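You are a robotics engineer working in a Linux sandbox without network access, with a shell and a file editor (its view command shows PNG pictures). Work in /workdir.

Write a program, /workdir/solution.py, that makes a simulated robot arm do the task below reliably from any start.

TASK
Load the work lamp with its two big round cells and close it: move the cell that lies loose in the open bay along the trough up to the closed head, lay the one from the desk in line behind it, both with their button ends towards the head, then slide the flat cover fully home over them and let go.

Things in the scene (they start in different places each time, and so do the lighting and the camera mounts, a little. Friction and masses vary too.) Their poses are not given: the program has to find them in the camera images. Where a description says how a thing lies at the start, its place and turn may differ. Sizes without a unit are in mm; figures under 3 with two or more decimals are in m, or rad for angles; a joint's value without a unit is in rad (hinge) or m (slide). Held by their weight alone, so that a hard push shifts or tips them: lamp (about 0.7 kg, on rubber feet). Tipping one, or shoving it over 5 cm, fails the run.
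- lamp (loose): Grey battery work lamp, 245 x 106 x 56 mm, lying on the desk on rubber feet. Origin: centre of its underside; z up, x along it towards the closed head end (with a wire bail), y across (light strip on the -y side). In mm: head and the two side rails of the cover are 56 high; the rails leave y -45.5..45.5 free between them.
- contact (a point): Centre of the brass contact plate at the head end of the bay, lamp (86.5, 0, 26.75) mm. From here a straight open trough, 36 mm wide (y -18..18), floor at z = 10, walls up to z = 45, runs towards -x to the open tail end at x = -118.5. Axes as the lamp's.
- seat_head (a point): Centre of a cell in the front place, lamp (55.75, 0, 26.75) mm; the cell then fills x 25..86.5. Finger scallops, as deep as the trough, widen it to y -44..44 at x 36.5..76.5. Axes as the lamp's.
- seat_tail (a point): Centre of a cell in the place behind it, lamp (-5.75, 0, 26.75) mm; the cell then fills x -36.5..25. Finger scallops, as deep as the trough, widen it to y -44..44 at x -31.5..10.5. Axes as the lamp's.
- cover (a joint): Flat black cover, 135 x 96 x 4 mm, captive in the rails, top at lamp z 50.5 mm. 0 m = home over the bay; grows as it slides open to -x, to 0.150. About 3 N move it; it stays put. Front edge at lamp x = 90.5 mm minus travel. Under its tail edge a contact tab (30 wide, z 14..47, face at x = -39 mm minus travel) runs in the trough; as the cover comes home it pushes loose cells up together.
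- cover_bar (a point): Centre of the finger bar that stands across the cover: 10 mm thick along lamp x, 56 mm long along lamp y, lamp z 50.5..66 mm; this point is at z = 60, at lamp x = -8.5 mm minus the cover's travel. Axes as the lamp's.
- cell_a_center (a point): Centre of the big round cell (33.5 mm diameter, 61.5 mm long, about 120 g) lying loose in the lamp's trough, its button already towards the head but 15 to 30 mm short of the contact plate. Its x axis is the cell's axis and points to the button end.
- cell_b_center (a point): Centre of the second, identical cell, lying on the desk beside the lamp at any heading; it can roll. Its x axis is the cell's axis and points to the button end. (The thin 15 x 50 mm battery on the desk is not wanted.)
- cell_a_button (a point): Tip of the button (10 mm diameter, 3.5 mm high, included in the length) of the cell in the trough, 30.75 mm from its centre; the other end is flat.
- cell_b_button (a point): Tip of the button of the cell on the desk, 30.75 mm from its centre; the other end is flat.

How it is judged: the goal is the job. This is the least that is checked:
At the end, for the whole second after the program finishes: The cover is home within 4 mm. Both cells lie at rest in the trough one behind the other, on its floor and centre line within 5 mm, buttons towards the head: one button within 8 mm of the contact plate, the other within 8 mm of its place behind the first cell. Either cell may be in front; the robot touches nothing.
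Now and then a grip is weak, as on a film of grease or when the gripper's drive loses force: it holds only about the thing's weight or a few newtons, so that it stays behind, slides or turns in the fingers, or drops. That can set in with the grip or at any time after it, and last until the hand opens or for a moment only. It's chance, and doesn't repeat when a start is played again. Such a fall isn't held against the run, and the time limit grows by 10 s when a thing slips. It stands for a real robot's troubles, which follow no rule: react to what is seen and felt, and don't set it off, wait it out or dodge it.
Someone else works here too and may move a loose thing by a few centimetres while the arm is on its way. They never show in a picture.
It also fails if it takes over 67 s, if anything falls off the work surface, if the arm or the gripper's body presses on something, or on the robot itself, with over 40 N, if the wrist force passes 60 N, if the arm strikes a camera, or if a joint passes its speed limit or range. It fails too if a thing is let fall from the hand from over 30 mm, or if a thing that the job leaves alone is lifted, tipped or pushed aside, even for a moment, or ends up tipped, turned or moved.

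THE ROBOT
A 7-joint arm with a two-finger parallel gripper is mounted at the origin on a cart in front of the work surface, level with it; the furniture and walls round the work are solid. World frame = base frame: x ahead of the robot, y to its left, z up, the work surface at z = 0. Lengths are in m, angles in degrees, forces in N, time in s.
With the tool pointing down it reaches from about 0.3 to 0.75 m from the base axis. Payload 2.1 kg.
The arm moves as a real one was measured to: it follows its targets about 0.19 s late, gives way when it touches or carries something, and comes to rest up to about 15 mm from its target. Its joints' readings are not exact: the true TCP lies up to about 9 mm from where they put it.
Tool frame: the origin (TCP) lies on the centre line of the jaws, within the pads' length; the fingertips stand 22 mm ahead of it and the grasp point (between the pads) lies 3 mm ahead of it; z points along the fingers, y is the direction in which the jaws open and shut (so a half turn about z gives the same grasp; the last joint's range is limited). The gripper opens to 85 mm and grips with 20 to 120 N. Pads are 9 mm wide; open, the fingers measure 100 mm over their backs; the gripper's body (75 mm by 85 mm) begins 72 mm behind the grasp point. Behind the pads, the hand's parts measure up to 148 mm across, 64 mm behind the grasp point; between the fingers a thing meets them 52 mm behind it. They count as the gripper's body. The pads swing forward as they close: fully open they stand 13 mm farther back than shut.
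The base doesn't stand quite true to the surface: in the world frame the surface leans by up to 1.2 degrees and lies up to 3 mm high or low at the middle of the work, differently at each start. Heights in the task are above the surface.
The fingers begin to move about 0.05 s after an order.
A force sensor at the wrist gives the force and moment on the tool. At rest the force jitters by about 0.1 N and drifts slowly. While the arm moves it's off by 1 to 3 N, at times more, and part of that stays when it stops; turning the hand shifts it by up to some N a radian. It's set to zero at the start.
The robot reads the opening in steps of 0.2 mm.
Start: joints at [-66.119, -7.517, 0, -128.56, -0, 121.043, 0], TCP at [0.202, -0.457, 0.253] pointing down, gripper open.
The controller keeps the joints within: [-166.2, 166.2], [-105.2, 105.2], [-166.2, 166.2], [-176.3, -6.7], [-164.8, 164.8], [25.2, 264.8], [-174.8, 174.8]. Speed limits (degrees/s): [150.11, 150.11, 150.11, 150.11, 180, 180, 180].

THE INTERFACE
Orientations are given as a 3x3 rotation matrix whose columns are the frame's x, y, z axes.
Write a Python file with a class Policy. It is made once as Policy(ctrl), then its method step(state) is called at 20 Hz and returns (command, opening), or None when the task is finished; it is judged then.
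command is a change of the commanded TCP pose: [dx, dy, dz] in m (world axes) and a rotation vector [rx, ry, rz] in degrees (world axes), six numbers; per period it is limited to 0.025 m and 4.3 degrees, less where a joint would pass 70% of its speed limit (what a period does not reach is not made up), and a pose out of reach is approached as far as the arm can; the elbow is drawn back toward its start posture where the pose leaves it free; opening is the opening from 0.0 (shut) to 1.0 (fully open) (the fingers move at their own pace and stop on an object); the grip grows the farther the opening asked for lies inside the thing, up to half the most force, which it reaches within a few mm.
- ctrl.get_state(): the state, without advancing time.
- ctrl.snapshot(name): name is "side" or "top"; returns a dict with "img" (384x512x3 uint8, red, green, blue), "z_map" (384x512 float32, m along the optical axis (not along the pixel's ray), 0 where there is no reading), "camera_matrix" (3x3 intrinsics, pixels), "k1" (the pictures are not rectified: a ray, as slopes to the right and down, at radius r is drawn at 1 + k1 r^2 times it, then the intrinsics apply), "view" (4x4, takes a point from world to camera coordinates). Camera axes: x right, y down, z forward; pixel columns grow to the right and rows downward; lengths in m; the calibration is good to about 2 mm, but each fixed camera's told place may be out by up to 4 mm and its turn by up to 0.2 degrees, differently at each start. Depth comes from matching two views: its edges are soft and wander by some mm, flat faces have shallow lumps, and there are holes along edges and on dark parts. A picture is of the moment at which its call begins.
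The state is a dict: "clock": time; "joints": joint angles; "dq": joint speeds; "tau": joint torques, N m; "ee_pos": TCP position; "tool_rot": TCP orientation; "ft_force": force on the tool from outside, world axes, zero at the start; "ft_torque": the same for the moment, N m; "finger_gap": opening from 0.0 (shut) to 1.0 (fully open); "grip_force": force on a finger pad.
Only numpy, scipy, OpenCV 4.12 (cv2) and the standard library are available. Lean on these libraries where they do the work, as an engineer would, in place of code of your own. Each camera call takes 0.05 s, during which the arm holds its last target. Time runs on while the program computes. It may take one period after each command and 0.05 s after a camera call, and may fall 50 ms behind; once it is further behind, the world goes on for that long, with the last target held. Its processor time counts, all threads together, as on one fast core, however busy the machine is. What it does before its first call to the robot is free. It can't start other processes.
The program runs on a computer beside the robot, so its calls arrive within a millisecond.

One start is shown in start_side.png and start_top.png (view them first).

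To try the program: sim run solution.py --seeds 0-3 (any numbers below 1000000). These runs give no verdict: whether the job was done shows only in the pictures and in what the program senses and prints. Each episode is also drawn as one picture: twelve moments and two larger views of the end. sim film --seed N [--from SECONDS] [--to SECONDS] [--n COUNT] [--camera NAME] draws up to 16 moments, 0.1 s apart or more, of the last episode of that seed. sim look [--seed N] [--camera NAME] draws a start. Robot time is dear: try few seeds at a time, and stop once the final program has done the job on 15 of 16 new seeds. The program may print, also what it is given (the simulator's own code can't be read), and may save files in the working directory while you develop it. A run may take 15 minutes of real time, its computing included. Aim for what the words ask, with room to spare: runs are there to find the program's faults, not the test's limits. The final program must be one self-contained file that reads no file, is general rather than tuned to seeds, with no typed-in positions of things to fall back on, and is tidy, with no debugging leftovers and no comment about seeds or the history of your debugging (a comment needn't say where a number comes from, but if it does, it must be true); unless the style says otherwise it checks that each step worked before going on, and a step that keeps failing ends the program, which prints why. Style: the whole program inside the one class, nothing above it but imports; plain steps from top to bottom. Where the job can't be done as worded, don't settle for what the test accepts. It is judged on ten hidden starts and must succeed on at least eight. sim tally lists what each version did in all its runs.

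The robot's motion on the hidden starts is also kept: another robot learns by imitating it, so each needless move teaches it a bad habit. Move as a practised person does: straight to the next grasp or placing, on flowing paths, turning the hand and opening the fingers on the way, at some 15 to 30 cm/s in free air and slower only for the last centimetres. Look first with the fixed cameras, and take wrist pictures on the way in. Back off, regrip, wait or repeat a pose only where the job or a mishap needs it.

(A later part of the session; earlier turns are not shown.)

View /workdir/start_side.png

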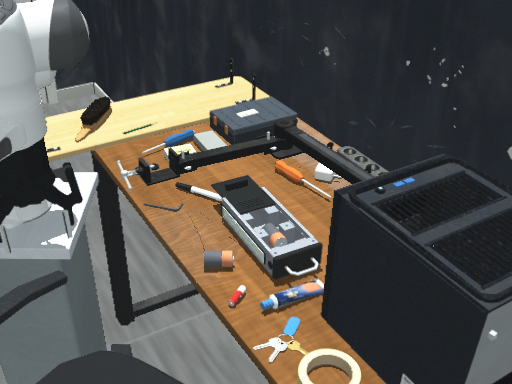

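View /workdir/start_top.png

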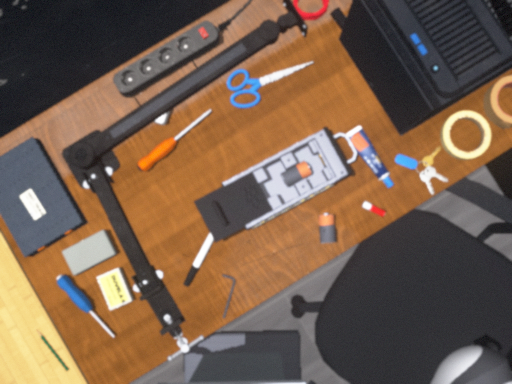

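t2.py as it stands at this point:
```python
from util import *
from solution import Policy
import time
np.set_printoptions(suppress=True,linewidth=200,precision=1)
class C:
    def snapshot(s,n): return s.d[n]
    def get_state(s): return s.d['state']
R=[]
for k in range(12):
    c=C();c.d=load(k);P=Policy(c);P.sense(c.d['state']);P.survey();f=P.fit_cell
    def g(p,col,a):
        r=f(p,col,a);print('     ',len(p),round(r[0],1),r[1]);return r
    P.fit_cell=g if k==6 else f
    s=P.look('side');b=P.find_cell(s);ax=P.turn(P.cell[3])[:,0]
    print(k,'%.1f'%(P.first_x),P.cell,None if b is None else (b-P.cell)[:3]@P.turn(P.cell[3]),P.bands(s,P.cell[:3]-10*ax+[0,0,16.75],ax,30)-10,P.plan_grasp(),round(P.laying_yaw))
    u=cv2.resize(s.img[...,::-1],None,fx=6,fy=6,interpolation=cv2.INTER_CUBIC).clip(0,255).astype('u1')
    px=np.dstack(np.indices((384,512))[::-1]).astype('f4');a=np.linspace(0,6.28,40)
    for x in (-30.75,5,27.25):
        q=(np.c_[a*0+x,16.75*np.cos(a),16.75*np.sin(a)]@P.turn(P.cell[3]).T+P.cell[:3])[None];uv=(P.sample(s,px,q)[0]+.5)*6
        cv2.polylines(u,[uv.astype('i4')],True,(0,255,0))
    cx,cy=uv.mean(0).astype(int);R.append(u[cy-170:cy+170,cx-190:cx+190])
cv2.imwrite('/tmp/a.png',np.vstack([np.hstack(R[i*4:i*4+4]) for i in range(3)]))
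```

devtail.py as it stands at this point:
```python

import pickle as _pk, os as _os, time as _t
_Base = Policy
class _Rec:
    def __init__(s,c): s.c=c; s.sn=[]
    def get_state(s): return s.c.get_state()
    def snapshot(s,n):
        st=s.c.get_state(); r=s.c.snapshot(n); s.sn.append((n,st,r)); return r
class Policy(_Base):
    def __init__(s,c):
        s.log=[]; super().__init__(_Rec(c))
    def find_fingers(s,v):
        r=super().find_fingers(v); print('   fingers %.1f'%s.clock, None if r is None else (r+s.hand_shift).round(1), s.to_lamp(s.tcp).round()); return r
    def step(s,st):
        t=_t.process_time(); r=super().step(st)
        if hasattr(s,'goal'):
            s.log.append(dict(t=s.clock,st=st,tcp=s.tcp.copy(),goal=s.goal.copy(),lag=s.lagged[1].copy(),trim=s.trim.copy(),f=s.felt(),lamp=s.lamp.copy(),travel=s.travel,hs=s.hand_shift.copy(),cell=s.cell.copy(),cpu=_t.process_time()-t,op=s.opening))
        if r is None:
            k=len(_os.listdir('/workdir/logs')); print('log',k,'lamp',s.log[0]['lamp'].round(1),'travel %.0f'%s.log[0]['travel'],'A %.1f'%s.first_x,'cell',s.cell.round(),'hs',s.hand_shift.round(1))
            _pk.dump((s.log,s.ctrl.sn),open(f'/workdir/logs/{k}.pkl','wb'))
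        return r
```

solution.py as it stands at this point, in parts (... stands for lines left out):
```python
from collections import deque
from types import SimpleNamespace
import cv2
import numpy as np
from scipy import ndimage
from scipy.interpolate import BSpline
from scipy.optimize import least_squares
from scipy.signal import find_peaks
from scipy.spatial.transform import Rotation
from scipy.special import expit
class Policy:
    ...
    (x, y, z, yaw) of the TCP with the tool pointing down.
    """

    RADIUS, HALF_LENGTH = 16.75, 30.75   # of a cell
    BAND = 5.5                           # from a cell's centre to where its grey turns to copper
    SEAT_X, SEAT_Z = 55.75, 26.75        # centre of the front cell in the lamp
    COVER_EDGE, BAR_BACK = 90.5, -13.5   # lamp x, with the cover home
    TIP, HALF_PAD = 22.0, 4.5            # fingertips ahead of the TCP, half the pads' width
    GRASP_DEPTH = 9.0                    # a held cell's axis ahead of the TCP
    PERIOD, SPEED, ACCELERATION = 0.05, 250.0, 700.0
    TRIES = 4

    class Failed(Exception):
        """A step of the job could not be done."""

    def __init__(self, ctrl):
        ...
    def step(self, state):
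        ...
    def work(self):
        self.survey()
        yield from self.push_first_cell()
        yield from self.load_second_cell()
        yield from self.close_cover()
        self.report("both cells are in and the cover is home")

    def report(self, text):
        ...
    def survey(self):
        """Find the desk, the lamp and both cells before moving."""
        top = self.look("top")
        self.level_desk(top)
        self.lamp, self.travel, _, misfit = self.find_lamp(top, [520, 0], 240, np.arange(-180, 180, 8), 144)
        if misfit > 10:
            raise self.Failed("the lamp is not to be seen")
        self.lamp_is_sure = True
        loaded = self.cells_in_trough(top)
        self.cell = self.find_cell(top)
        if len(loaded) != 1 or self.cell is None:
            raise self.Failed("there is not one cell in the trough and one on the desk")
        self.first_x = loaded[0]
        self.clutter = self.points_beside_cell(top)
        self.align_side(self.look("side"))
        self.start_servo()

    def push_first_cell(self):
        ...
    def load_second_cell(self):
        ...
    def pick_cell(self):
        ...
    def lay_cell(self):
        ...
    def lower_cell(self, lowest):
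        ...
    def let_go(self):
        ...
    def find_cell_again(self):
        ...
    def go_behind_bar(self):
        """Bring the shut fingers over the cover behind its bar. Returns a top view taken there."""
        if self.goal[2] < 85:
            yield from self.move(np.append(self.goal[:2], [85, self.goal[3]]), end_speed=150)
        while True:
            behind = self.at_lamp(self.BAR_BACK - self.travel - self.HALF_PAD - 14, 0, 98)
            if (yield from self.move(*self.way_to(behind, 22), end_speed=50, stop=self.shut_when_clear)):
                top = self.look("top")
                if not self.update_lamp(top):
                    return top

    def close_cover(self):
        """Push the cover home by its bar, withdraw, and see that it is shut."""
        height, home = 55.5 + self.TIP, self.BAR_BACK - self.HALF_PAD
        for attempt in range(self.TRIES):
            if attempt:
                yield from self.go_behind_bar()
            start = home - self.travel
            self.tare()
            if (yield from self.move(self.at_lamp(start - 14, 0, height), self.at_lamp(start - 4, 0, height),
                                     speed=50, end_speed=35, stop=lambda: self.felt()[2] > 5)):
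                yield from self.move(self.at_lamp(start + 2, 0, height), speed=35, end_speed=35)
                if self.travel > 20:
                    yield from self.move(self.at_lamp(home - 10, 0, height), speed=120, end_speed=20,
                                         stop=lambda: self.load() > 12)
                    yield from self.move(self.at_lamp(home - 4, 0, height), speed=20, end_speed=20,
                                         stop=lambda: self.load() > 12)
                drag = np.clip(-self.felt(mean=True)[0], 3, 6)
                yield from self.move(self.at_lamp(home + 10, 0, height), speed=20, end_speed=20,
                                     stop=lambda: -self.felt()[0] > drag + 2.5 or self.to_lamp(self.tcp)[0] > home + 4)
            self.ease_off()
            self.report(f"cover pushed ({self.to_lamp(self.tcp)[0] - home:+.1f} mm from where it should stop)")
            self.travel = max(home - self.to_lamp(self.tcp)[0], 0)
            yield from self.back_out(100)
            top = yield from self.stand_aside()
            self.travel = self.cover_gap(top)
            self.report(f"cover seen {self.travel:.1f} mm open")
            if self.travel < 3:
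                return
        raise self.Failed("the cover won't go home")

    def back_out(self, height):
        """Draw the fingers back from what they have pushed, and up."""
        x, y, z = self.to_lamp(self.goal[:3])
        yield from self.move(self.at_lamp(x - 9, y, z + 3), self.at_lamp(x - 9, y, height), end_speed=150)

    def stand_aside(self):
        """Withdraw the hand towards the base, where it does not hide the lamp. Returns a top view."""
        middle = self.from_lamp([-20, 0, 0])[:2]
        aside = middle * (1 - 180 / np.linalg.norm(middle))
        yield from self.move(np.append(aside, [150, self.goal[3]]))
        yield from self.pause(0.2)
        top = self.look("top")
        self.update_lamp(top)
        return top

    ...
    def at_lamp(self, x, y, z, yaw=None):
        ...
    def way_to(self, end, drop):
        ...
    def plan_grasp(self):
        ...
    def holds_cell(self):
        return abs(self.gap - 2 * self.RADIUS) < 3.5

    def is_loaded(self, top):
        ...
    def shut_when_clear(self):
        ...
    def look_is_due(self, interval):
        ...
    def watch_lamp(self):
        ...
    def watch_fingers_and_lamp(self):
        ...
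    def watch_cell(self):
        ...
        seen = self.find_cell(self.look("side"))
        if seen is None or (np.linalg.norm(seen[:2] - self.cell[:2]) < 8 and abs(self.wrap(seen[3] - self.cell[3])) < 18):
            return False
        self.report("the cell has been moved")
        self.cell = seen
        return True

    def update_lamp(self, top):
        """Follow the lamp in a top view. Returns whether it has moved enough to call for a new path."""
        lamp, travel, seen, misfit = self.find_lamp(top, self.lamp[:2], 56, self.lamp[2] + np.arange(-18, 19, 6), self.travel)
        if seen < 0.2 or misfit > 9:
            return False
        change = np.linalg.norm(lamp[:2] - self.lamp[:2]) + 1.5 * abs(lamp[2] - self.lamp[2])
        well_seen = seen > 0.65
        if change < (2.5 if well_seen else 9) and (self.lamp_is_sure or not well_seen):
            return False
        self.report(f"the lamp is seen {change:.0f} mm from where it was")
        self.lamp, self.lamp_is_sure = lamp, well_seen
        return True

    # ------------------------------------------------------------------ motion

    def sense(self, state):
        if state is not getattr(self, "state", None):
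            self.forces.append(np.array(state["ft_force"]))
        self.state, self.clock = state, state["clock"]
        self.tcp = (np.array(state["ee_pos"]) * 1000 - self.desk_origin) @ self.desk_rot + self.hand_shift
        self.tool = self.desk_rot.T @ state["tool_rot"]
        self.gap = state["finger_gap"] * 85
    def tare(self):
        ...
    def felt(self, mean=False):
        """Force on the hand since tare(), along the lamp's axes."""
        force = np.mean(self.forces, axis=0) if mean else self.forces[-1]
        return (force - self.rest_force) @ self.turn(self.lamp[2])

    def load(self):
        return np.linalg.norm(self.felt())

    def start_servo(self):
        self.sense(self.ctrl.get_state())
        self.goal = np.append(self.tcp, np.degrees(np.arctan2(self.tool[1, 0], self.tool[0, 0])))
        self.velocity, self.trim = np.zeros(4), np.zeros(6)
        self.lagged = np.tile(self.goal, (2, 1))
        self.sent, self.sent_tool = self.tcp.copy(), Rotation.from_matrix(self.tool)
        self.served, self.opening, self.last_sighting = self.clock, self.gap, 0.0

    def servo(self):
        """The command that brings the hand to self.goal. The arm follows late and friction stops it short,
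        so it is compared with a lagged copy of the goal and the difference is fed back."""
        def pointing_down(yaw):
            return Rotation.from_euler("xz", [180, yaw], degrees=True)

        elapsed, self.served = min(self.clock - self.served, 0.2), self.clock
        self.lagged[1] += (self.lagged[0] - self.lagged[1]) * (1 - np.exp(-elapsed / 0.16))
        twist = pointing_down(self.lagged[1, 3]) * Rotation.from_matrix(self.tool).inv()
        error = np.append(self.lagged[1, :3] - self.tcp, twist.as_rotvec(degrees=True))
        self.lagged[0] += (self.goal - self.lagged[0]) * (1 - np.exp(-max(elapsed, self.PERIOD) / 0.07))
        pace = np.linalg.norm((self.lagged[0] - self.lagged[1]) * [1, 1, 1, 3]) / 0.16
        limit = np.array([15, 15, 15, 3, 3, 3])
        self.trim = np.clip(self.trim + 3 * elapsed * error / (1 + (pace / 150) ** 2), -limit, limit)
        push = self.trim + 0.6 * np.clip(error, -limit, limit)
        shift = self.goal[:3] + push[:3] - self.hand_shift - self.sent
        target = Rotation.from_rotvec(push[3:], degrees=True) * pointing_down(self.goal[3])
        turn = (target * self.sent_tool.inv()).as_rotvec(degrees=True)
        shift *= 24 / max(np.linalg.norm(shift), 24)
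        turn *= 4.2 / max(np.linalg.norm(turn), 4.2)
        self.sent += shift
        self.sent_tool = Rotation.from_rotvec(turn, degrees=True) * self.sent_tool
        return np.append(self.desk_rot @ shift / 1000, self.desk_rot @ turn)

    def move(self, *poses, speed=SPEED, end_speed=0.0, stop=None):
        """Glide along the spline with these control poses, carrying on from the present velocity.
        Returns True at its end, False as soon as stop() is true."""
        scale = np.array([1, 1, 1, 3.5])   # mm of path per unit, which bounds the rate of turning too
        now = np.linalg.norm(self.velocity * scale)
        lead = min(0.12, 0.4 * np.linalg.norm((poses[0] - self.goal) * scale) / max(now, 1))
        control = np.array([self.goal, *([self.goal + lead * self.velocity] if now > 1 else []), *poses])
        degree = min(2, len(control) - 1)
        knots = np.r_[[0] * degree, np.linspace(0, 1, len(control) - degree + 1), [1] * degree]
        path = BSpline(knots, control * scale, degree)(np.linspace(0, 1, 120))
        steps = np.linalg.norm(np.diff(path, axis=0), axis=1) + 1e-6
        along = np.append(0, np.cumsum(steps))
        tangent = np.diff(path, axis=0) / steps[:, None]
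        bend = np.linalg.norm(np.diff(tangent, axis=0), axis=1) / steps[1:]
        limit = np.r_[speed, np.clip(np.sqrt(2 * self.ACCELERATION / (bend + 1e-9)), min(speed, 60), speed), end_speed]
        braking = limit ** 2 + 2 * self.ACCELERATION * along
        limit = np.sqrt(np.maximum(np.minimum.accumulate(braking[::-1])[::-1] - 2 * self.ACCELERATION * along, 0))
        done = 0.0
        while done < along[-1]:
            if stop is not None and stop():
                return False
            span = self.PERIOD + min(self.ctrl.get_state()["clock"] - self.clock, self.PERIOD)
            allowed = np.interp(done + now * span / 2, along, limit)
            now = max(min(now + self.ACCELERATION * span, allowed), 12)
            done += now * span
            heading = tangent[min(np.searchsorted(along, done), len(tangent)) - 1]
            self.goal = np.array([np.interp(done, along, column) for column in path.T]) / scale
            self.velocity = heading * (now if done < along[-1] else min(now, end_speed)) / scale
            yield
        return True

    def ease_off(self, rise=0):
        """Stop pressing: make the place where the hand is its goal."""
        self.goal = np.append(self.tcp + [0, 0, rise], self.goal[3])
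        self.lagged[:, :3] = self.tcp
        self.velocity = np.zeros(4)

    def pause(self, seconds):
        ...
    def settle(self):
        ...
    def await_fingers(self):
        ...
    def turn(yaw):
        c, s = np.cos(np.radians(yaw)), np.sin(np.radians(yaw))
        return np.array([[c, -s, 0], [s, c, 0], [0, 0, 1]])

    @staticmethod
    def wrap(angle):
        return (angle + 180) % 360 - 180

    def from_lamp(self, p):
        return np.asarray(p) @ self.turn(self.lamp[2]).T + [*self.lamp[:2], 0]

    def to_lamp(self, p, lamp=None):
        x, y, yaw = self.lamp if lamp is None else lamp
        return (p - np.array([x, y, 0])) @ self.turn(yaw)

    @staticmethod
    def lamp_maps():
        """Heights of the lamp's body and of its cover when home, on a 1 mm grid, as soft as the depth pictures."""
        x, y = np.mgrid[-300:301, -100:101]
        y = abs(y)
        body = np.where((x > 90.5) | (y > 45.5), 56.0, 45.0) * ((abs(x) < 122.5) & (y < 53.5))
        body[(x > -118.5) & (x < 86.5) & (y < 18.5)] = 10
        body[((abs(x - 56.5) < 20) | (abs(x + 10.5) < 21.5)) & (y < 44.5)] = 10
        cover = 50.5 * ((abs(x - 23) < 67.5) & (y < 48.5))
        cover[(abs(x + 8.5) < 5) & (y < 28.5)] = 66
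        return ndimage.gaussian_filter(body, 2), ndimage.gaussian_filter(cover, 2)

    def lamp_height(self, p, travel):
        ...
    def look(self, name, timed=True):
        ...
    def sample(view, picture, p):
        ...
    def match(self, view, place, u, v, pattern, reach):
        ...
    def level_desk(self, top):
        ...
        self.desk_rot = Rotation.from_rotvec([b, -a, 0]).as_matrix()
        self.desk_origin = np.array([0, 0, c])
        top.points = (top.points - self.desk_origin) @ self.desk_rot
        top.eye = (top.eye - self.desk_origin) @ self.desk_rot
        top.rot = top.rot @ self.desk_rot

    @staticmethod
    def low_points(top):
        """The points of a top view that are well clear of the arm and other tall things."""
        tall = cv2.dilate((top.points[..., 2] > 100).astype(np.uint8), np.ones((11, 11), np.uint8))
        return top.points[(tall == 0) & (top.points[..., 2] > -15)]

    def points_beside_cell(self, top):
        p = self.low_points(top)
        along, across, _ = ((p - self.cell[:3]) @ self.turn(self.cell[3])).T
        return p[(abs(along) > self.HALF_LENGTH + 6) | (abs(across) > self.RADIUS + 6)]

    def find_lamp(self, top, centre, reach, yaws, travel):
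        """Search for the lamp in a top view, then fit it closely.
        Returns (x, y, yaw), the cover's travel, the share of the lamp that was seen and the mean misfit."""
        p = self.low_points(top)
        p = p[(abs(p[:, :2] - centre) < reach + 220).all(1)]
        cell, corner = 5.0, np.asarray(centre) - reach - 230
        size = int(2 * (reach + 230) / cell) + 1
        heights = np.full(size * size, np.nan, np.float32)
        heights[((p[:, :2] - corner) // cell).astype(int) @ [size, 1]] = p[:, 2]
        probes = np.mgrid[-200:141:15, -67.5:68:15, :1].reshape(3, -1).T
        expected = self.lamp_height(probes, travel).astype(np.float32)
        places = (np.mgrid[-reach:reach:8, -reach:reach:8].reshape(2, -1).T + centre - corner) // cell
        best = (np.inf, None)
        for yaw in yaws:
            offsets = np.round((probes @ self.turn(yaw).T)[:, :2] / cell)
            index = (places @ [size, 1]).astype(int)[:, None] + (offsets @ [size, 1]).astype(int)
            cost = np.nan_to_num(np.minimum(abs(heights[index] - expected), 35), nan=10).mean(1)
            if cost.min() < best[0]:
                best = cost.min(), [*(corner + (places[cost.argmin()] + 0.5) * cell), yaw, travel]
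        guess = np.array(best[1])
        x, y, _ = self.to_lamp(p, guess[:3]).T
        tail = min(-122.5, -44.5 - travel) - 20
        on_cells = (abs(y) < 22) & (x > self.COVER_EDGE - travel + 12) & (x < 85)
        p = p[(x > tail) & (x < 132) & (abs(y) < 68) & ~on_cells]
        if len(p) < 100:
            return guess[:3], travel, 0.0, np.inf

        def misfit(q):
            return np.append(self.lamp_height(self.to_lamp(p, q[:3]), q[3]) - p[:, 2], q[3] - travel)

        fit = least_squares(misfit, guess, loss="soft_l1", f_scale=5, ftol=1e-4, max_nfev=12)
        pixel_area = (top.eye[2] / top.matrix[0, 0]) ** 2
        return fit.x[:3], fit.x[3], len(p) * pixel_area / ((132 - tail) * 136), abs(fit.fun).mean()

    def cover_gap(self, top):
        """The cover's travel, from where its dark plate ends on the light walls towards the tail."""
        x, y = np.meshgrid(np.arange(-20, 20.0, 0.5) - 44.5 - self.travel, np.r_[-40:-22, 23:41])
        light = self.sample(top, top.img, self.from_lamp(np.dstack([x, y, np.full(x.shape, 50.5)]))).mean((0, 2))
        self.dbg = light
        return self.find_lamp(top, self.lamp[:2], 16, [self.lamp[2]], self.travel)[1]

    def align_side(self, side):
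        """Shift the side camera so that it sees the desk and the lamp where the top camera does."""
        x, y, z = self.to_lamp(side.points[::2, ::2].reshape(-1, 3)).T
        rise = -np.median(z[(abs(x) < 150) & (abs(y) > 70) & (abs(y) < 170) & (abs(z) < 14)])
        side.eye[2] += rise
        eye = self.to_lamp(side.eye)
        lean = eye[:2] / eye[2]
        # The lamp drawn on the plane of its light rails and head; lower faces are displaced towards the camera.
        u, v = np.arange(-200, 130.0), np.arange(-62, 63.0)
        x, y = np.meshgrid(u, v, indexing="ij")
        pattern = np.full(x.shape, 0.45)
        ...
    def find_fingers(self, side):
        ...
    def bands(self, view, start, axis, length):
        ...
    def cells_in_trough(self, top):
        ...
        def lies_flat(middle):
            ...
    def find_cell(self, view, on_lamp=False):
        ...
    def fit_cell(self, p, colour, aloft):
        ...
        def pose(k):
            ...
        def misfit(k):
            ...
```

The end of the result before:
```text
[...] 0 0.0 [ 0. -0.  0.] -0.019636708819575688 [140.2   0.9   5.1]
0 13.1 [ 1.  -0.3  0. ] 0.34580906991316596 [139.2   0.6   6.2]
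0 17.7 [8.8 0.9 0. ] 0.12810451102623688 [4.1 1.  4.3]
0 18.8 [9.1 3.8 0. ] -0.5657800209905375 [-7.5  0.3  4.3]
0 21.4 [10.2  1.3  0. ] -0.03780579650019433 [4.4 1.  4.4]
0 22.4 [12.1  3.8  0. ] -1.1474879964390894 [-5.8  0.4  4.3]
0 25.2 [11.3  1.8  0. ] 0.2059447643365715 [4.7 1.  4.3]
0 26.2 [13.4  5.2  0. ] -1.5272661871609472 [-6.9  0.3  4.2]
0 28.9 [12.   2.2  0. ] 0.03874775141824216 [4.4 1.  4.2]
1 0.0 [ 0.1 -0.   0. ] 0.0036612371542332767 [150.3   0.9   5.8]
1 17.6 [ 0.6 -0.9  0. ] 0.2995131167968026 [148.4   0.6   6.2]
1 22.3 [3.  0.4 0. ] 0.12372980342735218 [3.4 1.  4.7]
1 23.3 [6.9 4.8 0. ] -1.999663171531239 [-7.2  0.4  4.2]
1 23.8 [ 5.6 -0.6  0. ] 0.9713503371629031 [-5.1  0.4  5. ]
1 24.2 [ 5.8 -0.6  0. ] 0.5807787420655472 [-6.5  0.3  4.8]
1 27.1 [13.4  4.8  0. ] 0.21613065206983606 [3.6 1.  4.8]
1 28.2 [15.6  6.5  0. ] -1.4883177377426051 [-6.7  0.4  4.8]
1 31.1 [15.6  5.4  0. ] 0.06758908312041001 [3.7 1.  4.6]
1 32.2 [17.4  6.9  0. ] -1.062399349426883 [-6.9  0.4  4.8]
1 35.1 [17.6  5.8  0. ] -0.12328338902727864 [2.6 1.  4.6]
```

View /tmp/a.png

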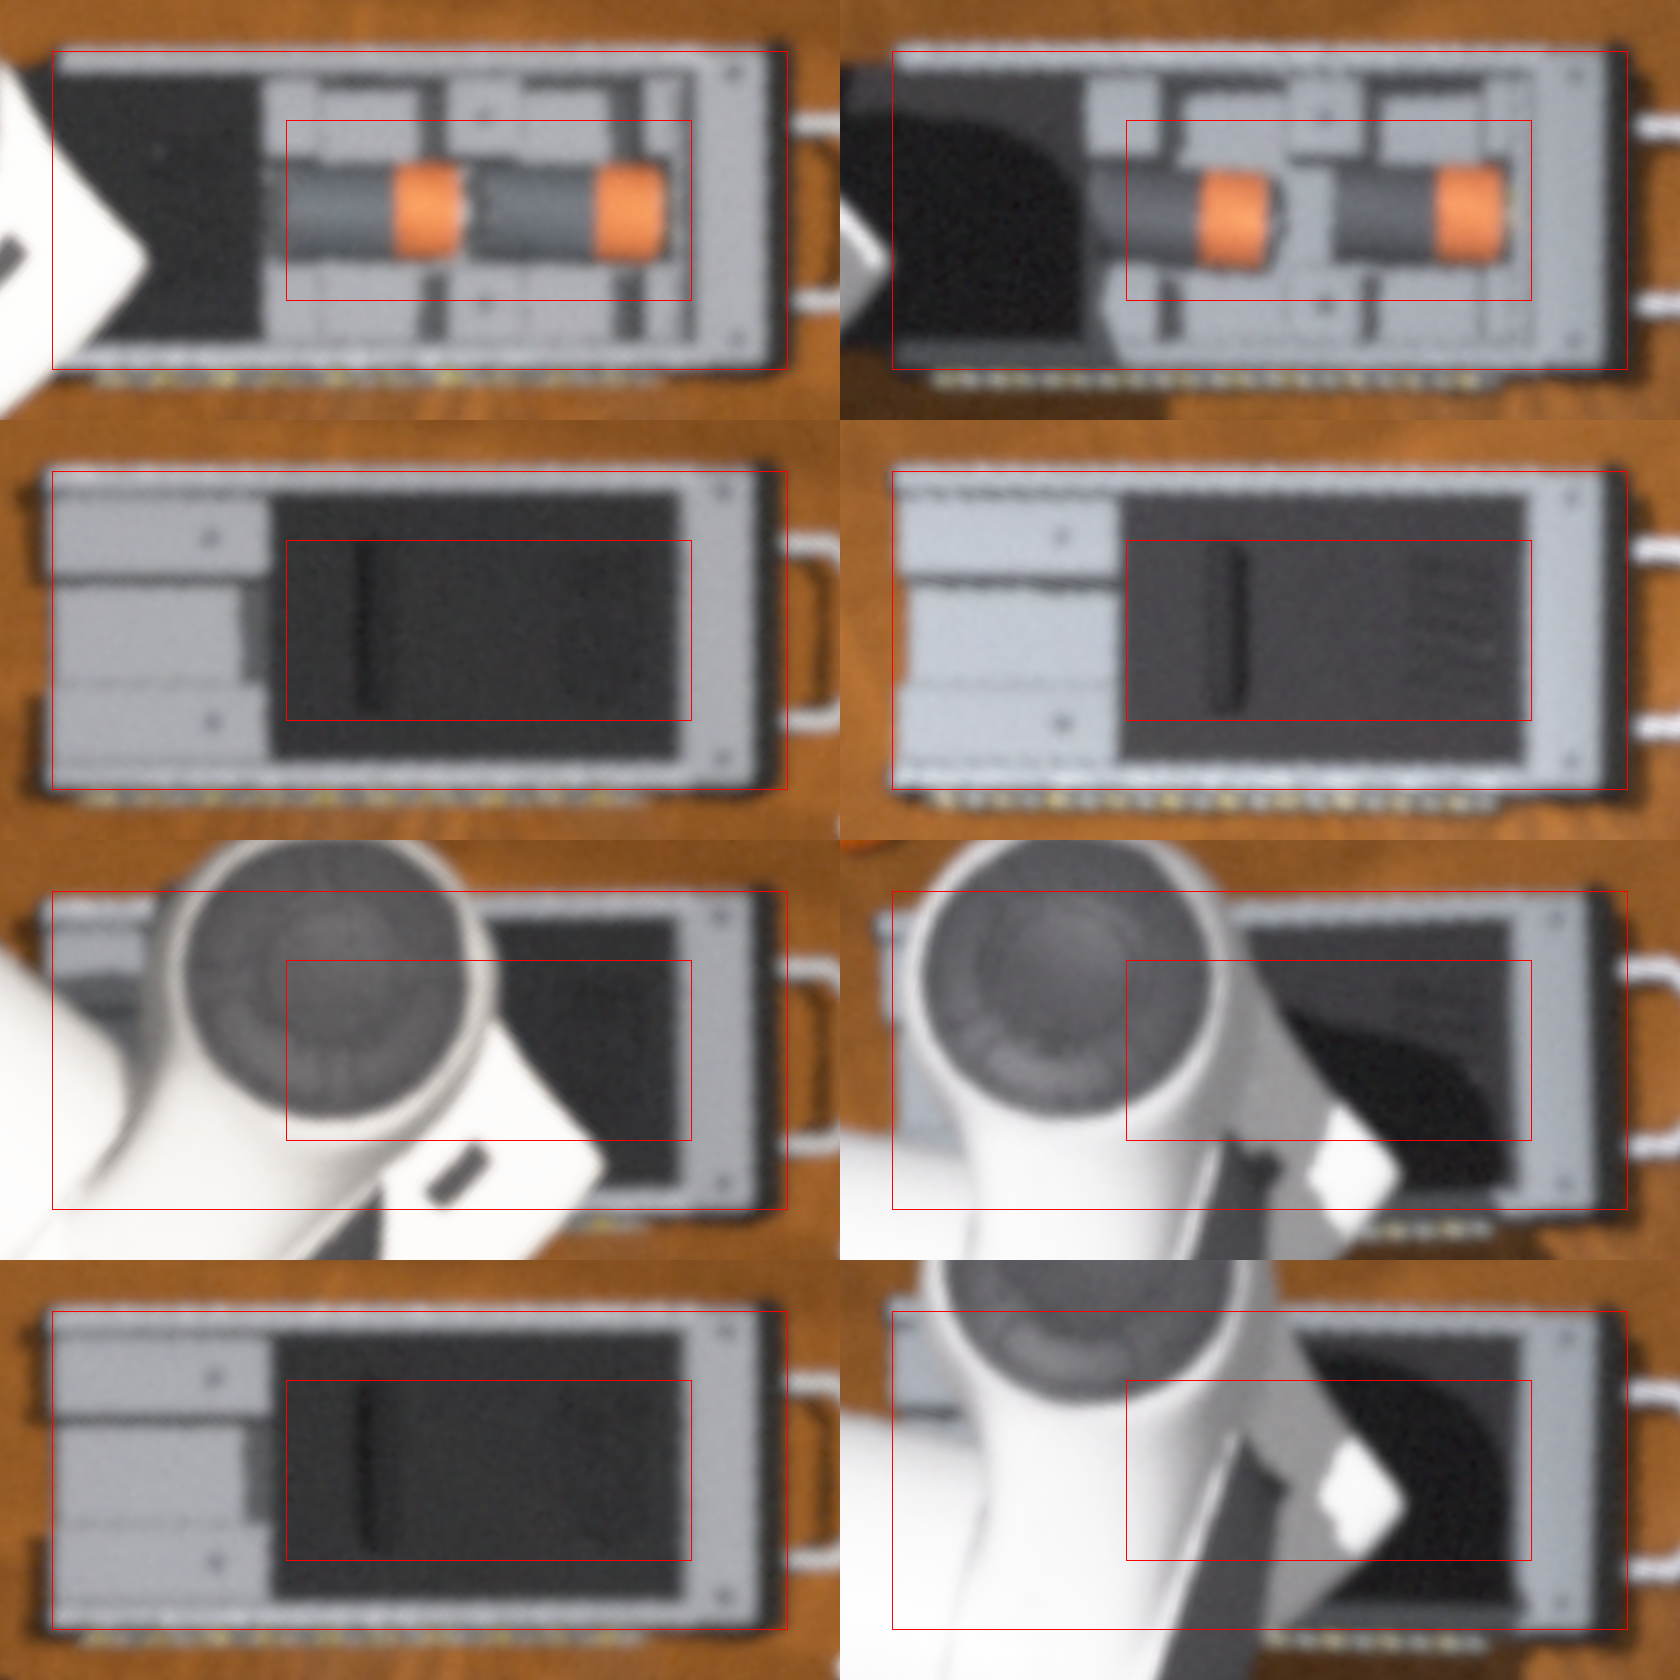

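```bash
cd /workdir; cat > ed.py <<'E'
import re
s=open('solution.py').read()
def rep(a,b,n=1):
    global s
    assert s.count(a)>=1,a
    s=s.replace(a,b)
def method(name,new):
    global s
    m=re.search(r'    def %s\(.*?(?=\n    def |\n    @|\n    # ---|\Z)'%name,s,re.S);assert m,name
    s=s[:m.start()]+new.strip('\n')+'\n'+s[m.end():]
def save(): open('solution.py','w').write(s)
E
cat > e1.py <<'E'
from ed import *
rep("""        body[(x > -118.5) & (x < 86.5) & (y < 18.5)] = 10
""","""        body[(x < 86.5) & (y < 18.5)] = 0
        body[(x > -118.5) & (x < 86.5) & (y < 18.5)] = 10
""")
rep("(abs(y) < 68) & ~on_cells]","(abs(y) < 68) & ~on_cells & ~on_light_strip]")
rep("""        p = p[(x > tail) &""","""        on_light_strip = (y < -48) & (x > -115) & (x < 85)
        p = p[(x > tail) &""")
rep("((132 - tail) * 136)","((132 - tail) * 116)")
rep("""        self.lamp_is_sure = True
""","""        self.lamp[:2] += self.match_lamp(top, self.lamp)
        self.lamp_is_sure = True
""")
rep("""    def from_lamp(self, p):
        return np.asarray(p) @ self.turn(self.lamp[2]).T + [*self.lamp[:2], 0]
""","""    def from_lamp(self, p, lamp=None):
        x, y, yaw = self.lamp if lamp is None else lamp
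        return np.asarray(p) @ self.turn(yaw).T + [x, y, 0]
""")
method('cover_gap','''
    def cover_gap(self, top):
        """How far the cover is from home: from depth, or when nearly shut from its edges and the head's end cap."""
        travel = self.find_lamp(top, self.lamp[:2], 16, [self.lamp[2]], self.travel)[1]
        if travel > 10:
            return travel
        x, y = np.meshgrid(np.arange(-80, 140, 0.25), np.r_[-40:-22, 23:41])
        light = self.sample(top, top.img, self.from_lamp(np.dstack([x, y, np.full(x.shape, 53)]))).mean((0, 2))
        slope = ndimage.gaussian_filter1d(light, 5, order=1)
        tail, front, cap = (x[0, np.argmax(sign * slope * (abs(x[0] - at) < 11))]
                            for at, sign in ((-48, -1), (87, 1), (self.CAP_X, -1)))
        return (cap - self.CAP_X) - ((tail + front) / 2 - 23)
''')
method('align_side','''
    def match_lamp(self, view, lamp):
        """How far in x and y the lamp's light and dark faces appear from where the pose lamp puts them."""
        def place(a, b):
            return self.from_lamp(np.dstack([a, b, np.full(a.shape, 56)]), lamp)

        # The lamp drawn on the plane of its rails and head; lower faces are displaced towards the camera.
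        eye = self.to_lamp(view.eye, lamp)
        lean_x, lean_y = eye[:2] / eye[2]
        u, v = np.arange(-200, 130.0), np.arange(-62, 63.0)
        x, y = np.meshgrid(u, v, indexing="ij")
        pattern = np.full(x.shape, 0.3)
        pattern[(abs(x - 11 * lean_x + 20) < 102) & (abs(y) < 45.5)] = np.nan
        pattern[(x > -122.5) & (x < 90.5) & (y < -53.5)] = np.nan
        pattern[(abs(x - 11 * lean_x + 77) < 45.5) & (abs(y - 11 * lean_y) > 18) & (abs(y) < 45.5)] = 1
        pattern[(abs(x - 5.5 * lean_x - 23 + self.travel) < 67.5) & (abs(y - 5.5 * lean_y) < 48)] = 0
        pattern[(x > self.CAP_X) & (abs(y) < 53.5)] = 0
        pattern[(x > -122.5) & (x <= self.CAP_X) & (abs(y) < 53.5) & ((abs(y) > 45.5) | (x > 90.5))] = 1
        pattern[self.sample(view, self.tall(view), place(x, y)) > 0] = np.nan
        shift, score = self.match(view, place, u, v, pattern, 22)
        if score < 0.4:
            raise self.Failed("the lamp's faces can't be made out")
        return self.turn(lamp[2])[:2, :2] @ shift

    def align_side(self, side):
        """Shift the side camera so that it sees the desk and the lamp where the top camera does."""
        x, y, z = self.to_lamp(side.points[::2, ::2].reshape(-1, 3)).T
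        rise = -np.median(z[(abs(x) < 150) & (abs(y) > 70) & (abs(y) < 170) & (abs(z) < 14)])
        side.eye[2] += rise
        self.side_shift = np.append(-self.match_lamp(side, self.lamp), rise)
''')
method('low_points','''
    def tall(view):
        """Mask of the pixels on or next to the arm and other tall things."""
        return cv2.dilate((view.points[..., 2] > 100).astype(np.uint8), np.ones((11, 11), np.uint8))

    def low_points(self, top):
        return top.points[(self.tall(top) == 0) & (top.points[..., 2] > -15)]
''')
rep("""    TIP, HALF_PAD""","""    CAP_X = 116.0                        # lamp x where the light head ends in a black cap
    TIP, HALF_PAD""")
method('update_lamp','''
    def update_lamp(self, top):
        """Follow the lamp in a top view. Returns whether it has moved enough to call for a new path."""
        yaws = self.lamp[2] + np.arange(-18, 19, 6)
        lamp, _, seen, misfit = self.find_lamp(top, self.lamp[:2], 56, yaws, self.travel)
        if seen < 0.2 or misfit > 9:
            return False
        well_seen = seen > 0.5
        if well_seen:
            lamp[:2] += self.match_lamp(top, lamp)
        change = np.linalg.norm(lamp[:2] - self.lamp[:2]) + abs(lamp[2] - self.lamp[2])
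        if change < (2.5 if well_seen else 12) and (self.lamp_is_sure or not well_seen):
            return False
        self.report(f"the lamp is seen {change:.0f} mm from where it was")
        self.lamp, self.lamp_is_sure = lamp, well_seen
        return True
''')
rep("abs(self.gap - 2 * self.RADIUS) < 3.5","27 < self.gap < 2 * self.RADIUS + 2")
method('start_servo','''
    def start_servo(self):
        self.sense(self.ctrl.get_state())
        self.goal = np.append(self.tcp, np.degrees(np.arctan2(self.tool[1, 0], self.tool[0, 0])))
        self.velocity = np.zeros(4)
        self.sent = np.append(self.goal, [0, 0])   # the pose commanded so far, with its tilt about x and y
        self.queue = deque([self.sent] * 2, maxlen=2)
        self.model, self.model_rate, self.trim = self.sent.copy(), np.zeros(6), np.zeros(6)
        self.steer_sideways = True
        self.served, self.opening, self.last_sighting = self.clock, self.gap, 0.0
''')
method('servo','''
    def servo(self):
        """The command that brings the hand to self.goal. The arm is modelled as a delay and a damped spring;
        what it falls short of that model, mostly by friction, is added to the command."""
        for _ in range(round((self.clock - self.served) / self.PERIOD)):
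            for _ in range(5):
                self.model_rate += (85 * (self.queue[0] - self.model) - 12 * self.model_rate) * self.PERIOD / 5
                self.model += self.model_rate * self.PERIOD / 5
            self.queue.append(self.sent)
            self.served += self.PERIOD
        lean = Rotation.from_matrix(self.tool) * Rotation.from_euler("xz", [180, self.model[3]], degrees=True).inv()
        tilt_x, tilt_y, twist = lean.as_rotvec(degrees=True)
        reached = np.r_[self.tcp - self.hand_shift, self.model[3] + twist, tilt_x, tilt_y]
        change = self.model - reached - self.trim
        if not self.steer_sideways:
            across = self.turn(self.lamp[2])[:, 1]
            change[:3] -= across * (change[:3] @ across)
        pace = np.linalg.norm(self.model_rate[:4] * [1, 1, 1, 3])
        limit = np.array([18, 18, 18, 3, 3, 3])
        gain = np.array([0.35, 0.35, 0.35, 0.15, 0.1, 0.1]) / (1 + (pace / 130) ** 2)
        self.trim = np.clip(self.trim + gain * change, -limit, limit)
        change = np.r_[self.goal[:3] - self.hand_shift, self.goal[3], 0, 0] + self.trim - self.sent
        change[:3] *= 24 / max(np.linalg.norm(change[:3]), 24)
        change[3:] *= 4.2 / max(np.linalg.norm(change[3:]), 4.2)
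        before, self.sent = self.sent, self.sent + change
        self.queue[-1] = self.sent
        old, new = (Rotation.from_euler("zxy", pose[3:], degrees=True) for pose in (before, self.sent))
        return np.append(self.desk_rot @ change[:3] / 1000, self.desk_rot @ (new * old.inv()).as_rotvec(degrees=True))
''')
rep("""        self.lagged[:, :3] = self.tcp
""","")
rep("0.05, 250.0, 700.0","0.05, 250.0, 600.0")
rep("np.sqrt(2 * self.ACCELERATION / (bend + 1e-9))","np.sqrt(1.3 * self.ACCELERATION / (bend + 1e-9))")
method('close_cover','''
    def close_cover(self):
        """Push the cover home by its bar, withdraw, and see that it is shut."""
        height, home = 55.5 + self.TIP, self.BAR_BACK - self.HALF_PAD
        for attempt in range(self.TRIES):
            if attempt:
                yield from self.go_behind_bar()
            start = home - self.travel
            drag = []

            def at_home():
                # The lamp slides under little more than the cover's drag, so a small rise in force must do.
                short, push = home - self.to_lamp(self.tcp)[0], -self.felt()[0]
                if short > 2:
                    drag.append(push)
                    return self.load() > 12
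                return short < -1.5 - attempt or push > np.median(drag[-8:] or 3) + 1.3 + attempt

            self.tare()
            if (yield from self.move(self.at_lamp(start - 14, 0, height), self.at_lamp(start - 2, 0, height),
                                     speed=60, end_speed=40, stop=lambda: self.felt()[2] > 5)):
                self.steer_sideways = False
                if self.travel > 20:
                    yield from self.move(self.at_lamp(start + 4, 0, height), speed=40, end_speed=40)
                    yield from self.move(self.at_lamp(home - 10, 0, height), speed=120, end_speed=22, stop=at_home)
                yield from self.move(self.at_lamp(home + 14, 0, height), speed=22, stop=at_home)
                self.steer_sideways = True
            self.ease_off()
            short = home - self.to_lamp(self.tcp)[0]
            self.report(f"cover pushed ({-short:+.1f} mm from where it should stop)")
            self.travel = np.clip(short, 0, self.travel)
            yield from self.back_out(100)
            self.travel = self.cover_gap((yield from self.stand_aside()))
            self.report(f"cover seen {self.travel:.1f} mm open")
            if self.travel < 2.5:
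                return
        raise self.Failed("the cover won't go home")
''')
save()
E
python3 e1.py; sed -i "s/lag=s.lagged\[1\].copy()/lag=s.model[:3]-s.trim[:3]+s.hand_shift,sent=s.sent.copy(),model=s.model.copy()/" devtail.py
cat >> t2.py <<'E'
R=[]
for k in range(12):
    c=C();c.d=load(k);P=Policy(c);P.sense(c.d['state']);P.survey();v=P.look('top');f=P.find_lamp(v,P.lamp[:2],16,[P.lamp[2]],144);print(k,P.to_lamp(np.r_[f[0][:2],0]),np.array(f[1:]))
    row=[]
    for s in (v,P.look('side')):
        x,y=np.meshgrid(np.arange(-130,130,.5),np.arange(65,-65,-.5));o=P.sample(s,s.img,P.from_lamp(np.dstack([x,y,x*0+56])))[...,::-1].astype('u1').copy()
        for x0,x1,hy in((-122.5,116,53),(90.5-P.travel,90.5,45.5)): cv2.rectangle(o,(int((x0+130)*2),int((65-hy)*2)),(int((x1+130)*2),int((65+hy)*2)),(0,0,255),1)
        row.append(o)
    R.append(np.hstack(row))
cv2.imwrite('/tmp/a.png',np.hstack([np.vstack(R[:6]),np.vstack(R[6:])]))
for k in (0,1):
    log,sn=pickle.load(open(f'logs/{k}.pkl','rb'));c=C();c.d={'state':sn[0][1],'top':sn[0][2],'side':sn[1][2]};P=Policy(c);P.sense(c.d['state']);P.survey()
    for n,st,r in sn:
        if n=='top' and st['clock']>(12.5,17)[k]:
            c.d['top']=r;v=P.look('top');l=P.lamp.copy();P.travel=P.travel if st['clock']<(14,18)[k] else 0;P.update_lamp(v);print(k,round(st['clock'],1),P.to_lamp(np.r_[P.lamp[:2],0],l),P.cover_gap(v),P.cells_in_trough(v))
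E
OMP_NUM_THREADS=1 python3 t2.py | cut -c1-100
```

View /tmp/a.png

```text
0 37.8 [478.7 -75.7  16.8  44.6] [1.9 1.1 0. ] [7.5] (array([478.7, -75.7,  25.8,  44.6]), 62) -77
1 30.8 [ 461.3  -80.7   16.8 -110.6] [-0.1 -4.1  0. ] [5.] (array([ 461.3,  -80.7,   25.8, -110.6]),
2 29.9 [ 465.9 -157.5   16.8  -88.8] [0.4 0.6 0. ] [6.] (array([ 465.9, -157.5,   25.8,  -88.8]), 62
3 29.8 [ 479.6 -124.2   16.8 -101.4] [ 1.6 -1.5  0. ] [7.] (array([ 479.6, -124.2,   25.8, -101.4]),
4 29.6 [ 515.6 -127.    16.8  -93.7] [-1.1 -5.2  0. ] [4.5] (array([ 515.6, -127. ,   25.8,  -93.7])
5 35.1 [ 490.1 -166.5   16.8  -99.6] [ 2.8 -3.3  0. ] [8.] (array([ 490.1, -166.5,   25.8,  -99.6]),
      189 4.8 [285.2 127.6  16.8]
      241 2.8 [449.5 -14.2  16.8]
      196 3.8 [ 556.5 -294.8   16.8]
      254 inf None
6 32.5 [449.4 -17.5  16.8 128.1] [-2.5 -1.7  0. ] [4.] (array([449.4, -17.5,  25.8, -51.9]), 62) 112
7 27.1 [ 480.1  -35.    16.8 -144.4] [ 1.2 -0.6  0. ] [6.5] (array([ 480.1,  -35. ,   25.8, -144.4])
8 30.3 [ 460.2 -117.3   16.8 -158.6] [ 1.4 -4.5  0. ] [7.] (array([ 460.2, -117.3,   25.8,   21.4]),
9 37.4 [492.7 -90.1  16.8 137.6] [ 1.6 -1.4  0. ] [7.] (array([492.7, -90.1,  25.8, -42.4]), 62) 122
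10 25.6 [ 443.7 -214.3   16.8  -47.4] [0.2 1.1 0. ] [6.] (array([ 443.7, -214.3,   25.8,  -47.4]), 6
11 38.0 [ 450.7 -169.9   16.8  -22.4] [2. 1. 0.] [7.5] (array([ 450.7, -169.9,   25.8,  -22.4]), 62)
0 [1.1 1.  0. ] [150.3   0.9   5.1]
1 [0.9 1.  0. ] [140.1   0.9   4.6]
2 [2.4 1.9 0. ] [141.4   0.9   4.7]
3 [2. 2. 0.] [146.2   0.9   4.4]
4 [1.2 2.3 0. ] [139.6   0.9   4.7]
5 [1.4 1.1 0. ] [146.4   0.9   4.4]
6 [1. 2. 0.] [153.6   0.9   4.8]
7 [1.8 0.6 0. ] [139.3   0.9   5.1]
8 [2.9 1.  0. ] [150.1   0.9   4.7]
9 [1.1 2.  0. ] [149.2   0.9   4.8]
10 [1.  1.1 0. ] [144.5   0.9   4.4]
11 [2.1 0.9 0. ] [141.5   0.9   4.8]
0 13.1 [0. 0. 0.] 139.37489292404635 [np.float64(-11.672641680962926), np.float64(55.827358319037074
  0.0 s  the lamp is seen 5 mm from where it was
Traceback (most recent call last):
  File "/workdir/t2.py", line 37, in <module>
    c.d['top']=r;v=P.look('top');l=P.lamp.copy();P.travel=P.travel if st['clock']<(14,18)[k] else 0;P.update_lamp(v);print(k,round(st['clock'],1),P.to_lamp(np.r_[P.lamp[:2],0],l),P.cover_gap(v),P.cells_in_trough(v))
                                                                                                                                                                                                  ~~~~~~~~~~~~~~~~~^^^
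  File "/workdir/solution.py", line 721, in cells_in_trough
    centres = edge - self.BAND + self.bands(top, start, self.turn(self.lamp[2])[:, 0], 80 - edge)
                                 ~~~~~~~~~~^^^^^^^^^^^^^^^^^^^^^^^^^^^^^^^^^^^^^^^^^^^^^^^^^^^^^^
  File "/workdir/solution.py", line 712, in bands
    colour = self.sample(view, view.img, start + along[..., None] * axis + across[..., None] * sideways).mean(0)
             ~~~~~~~~~~~^^^^^^^^^^^^^^^^^^^^^^^^^^^^^^^^^^^^^^^^^^^^^^^^^^^^^^^^^^^^^^^^^^^^^^^^^^^^^^^^
  File "/workdir/solution.py", line 573, in sample
    return cv2.remap(picture, pixels.astype(np.float32), None, cv2.INTER_LINEAR)
           ~~~~~~~~~^^^^^^^^^^^^^^^^^^^^^^^^^^^^^^^^^^^^^^^^^^^^^^^^^^^^^^^^^^^^
cv2.error: OpenCV(4.12.0) /io/opencv/modules/imgproc/src/imgwarp.cpp:1703: error: (-215:Assertion failed) !_map1.empty() in function 'remap'
```

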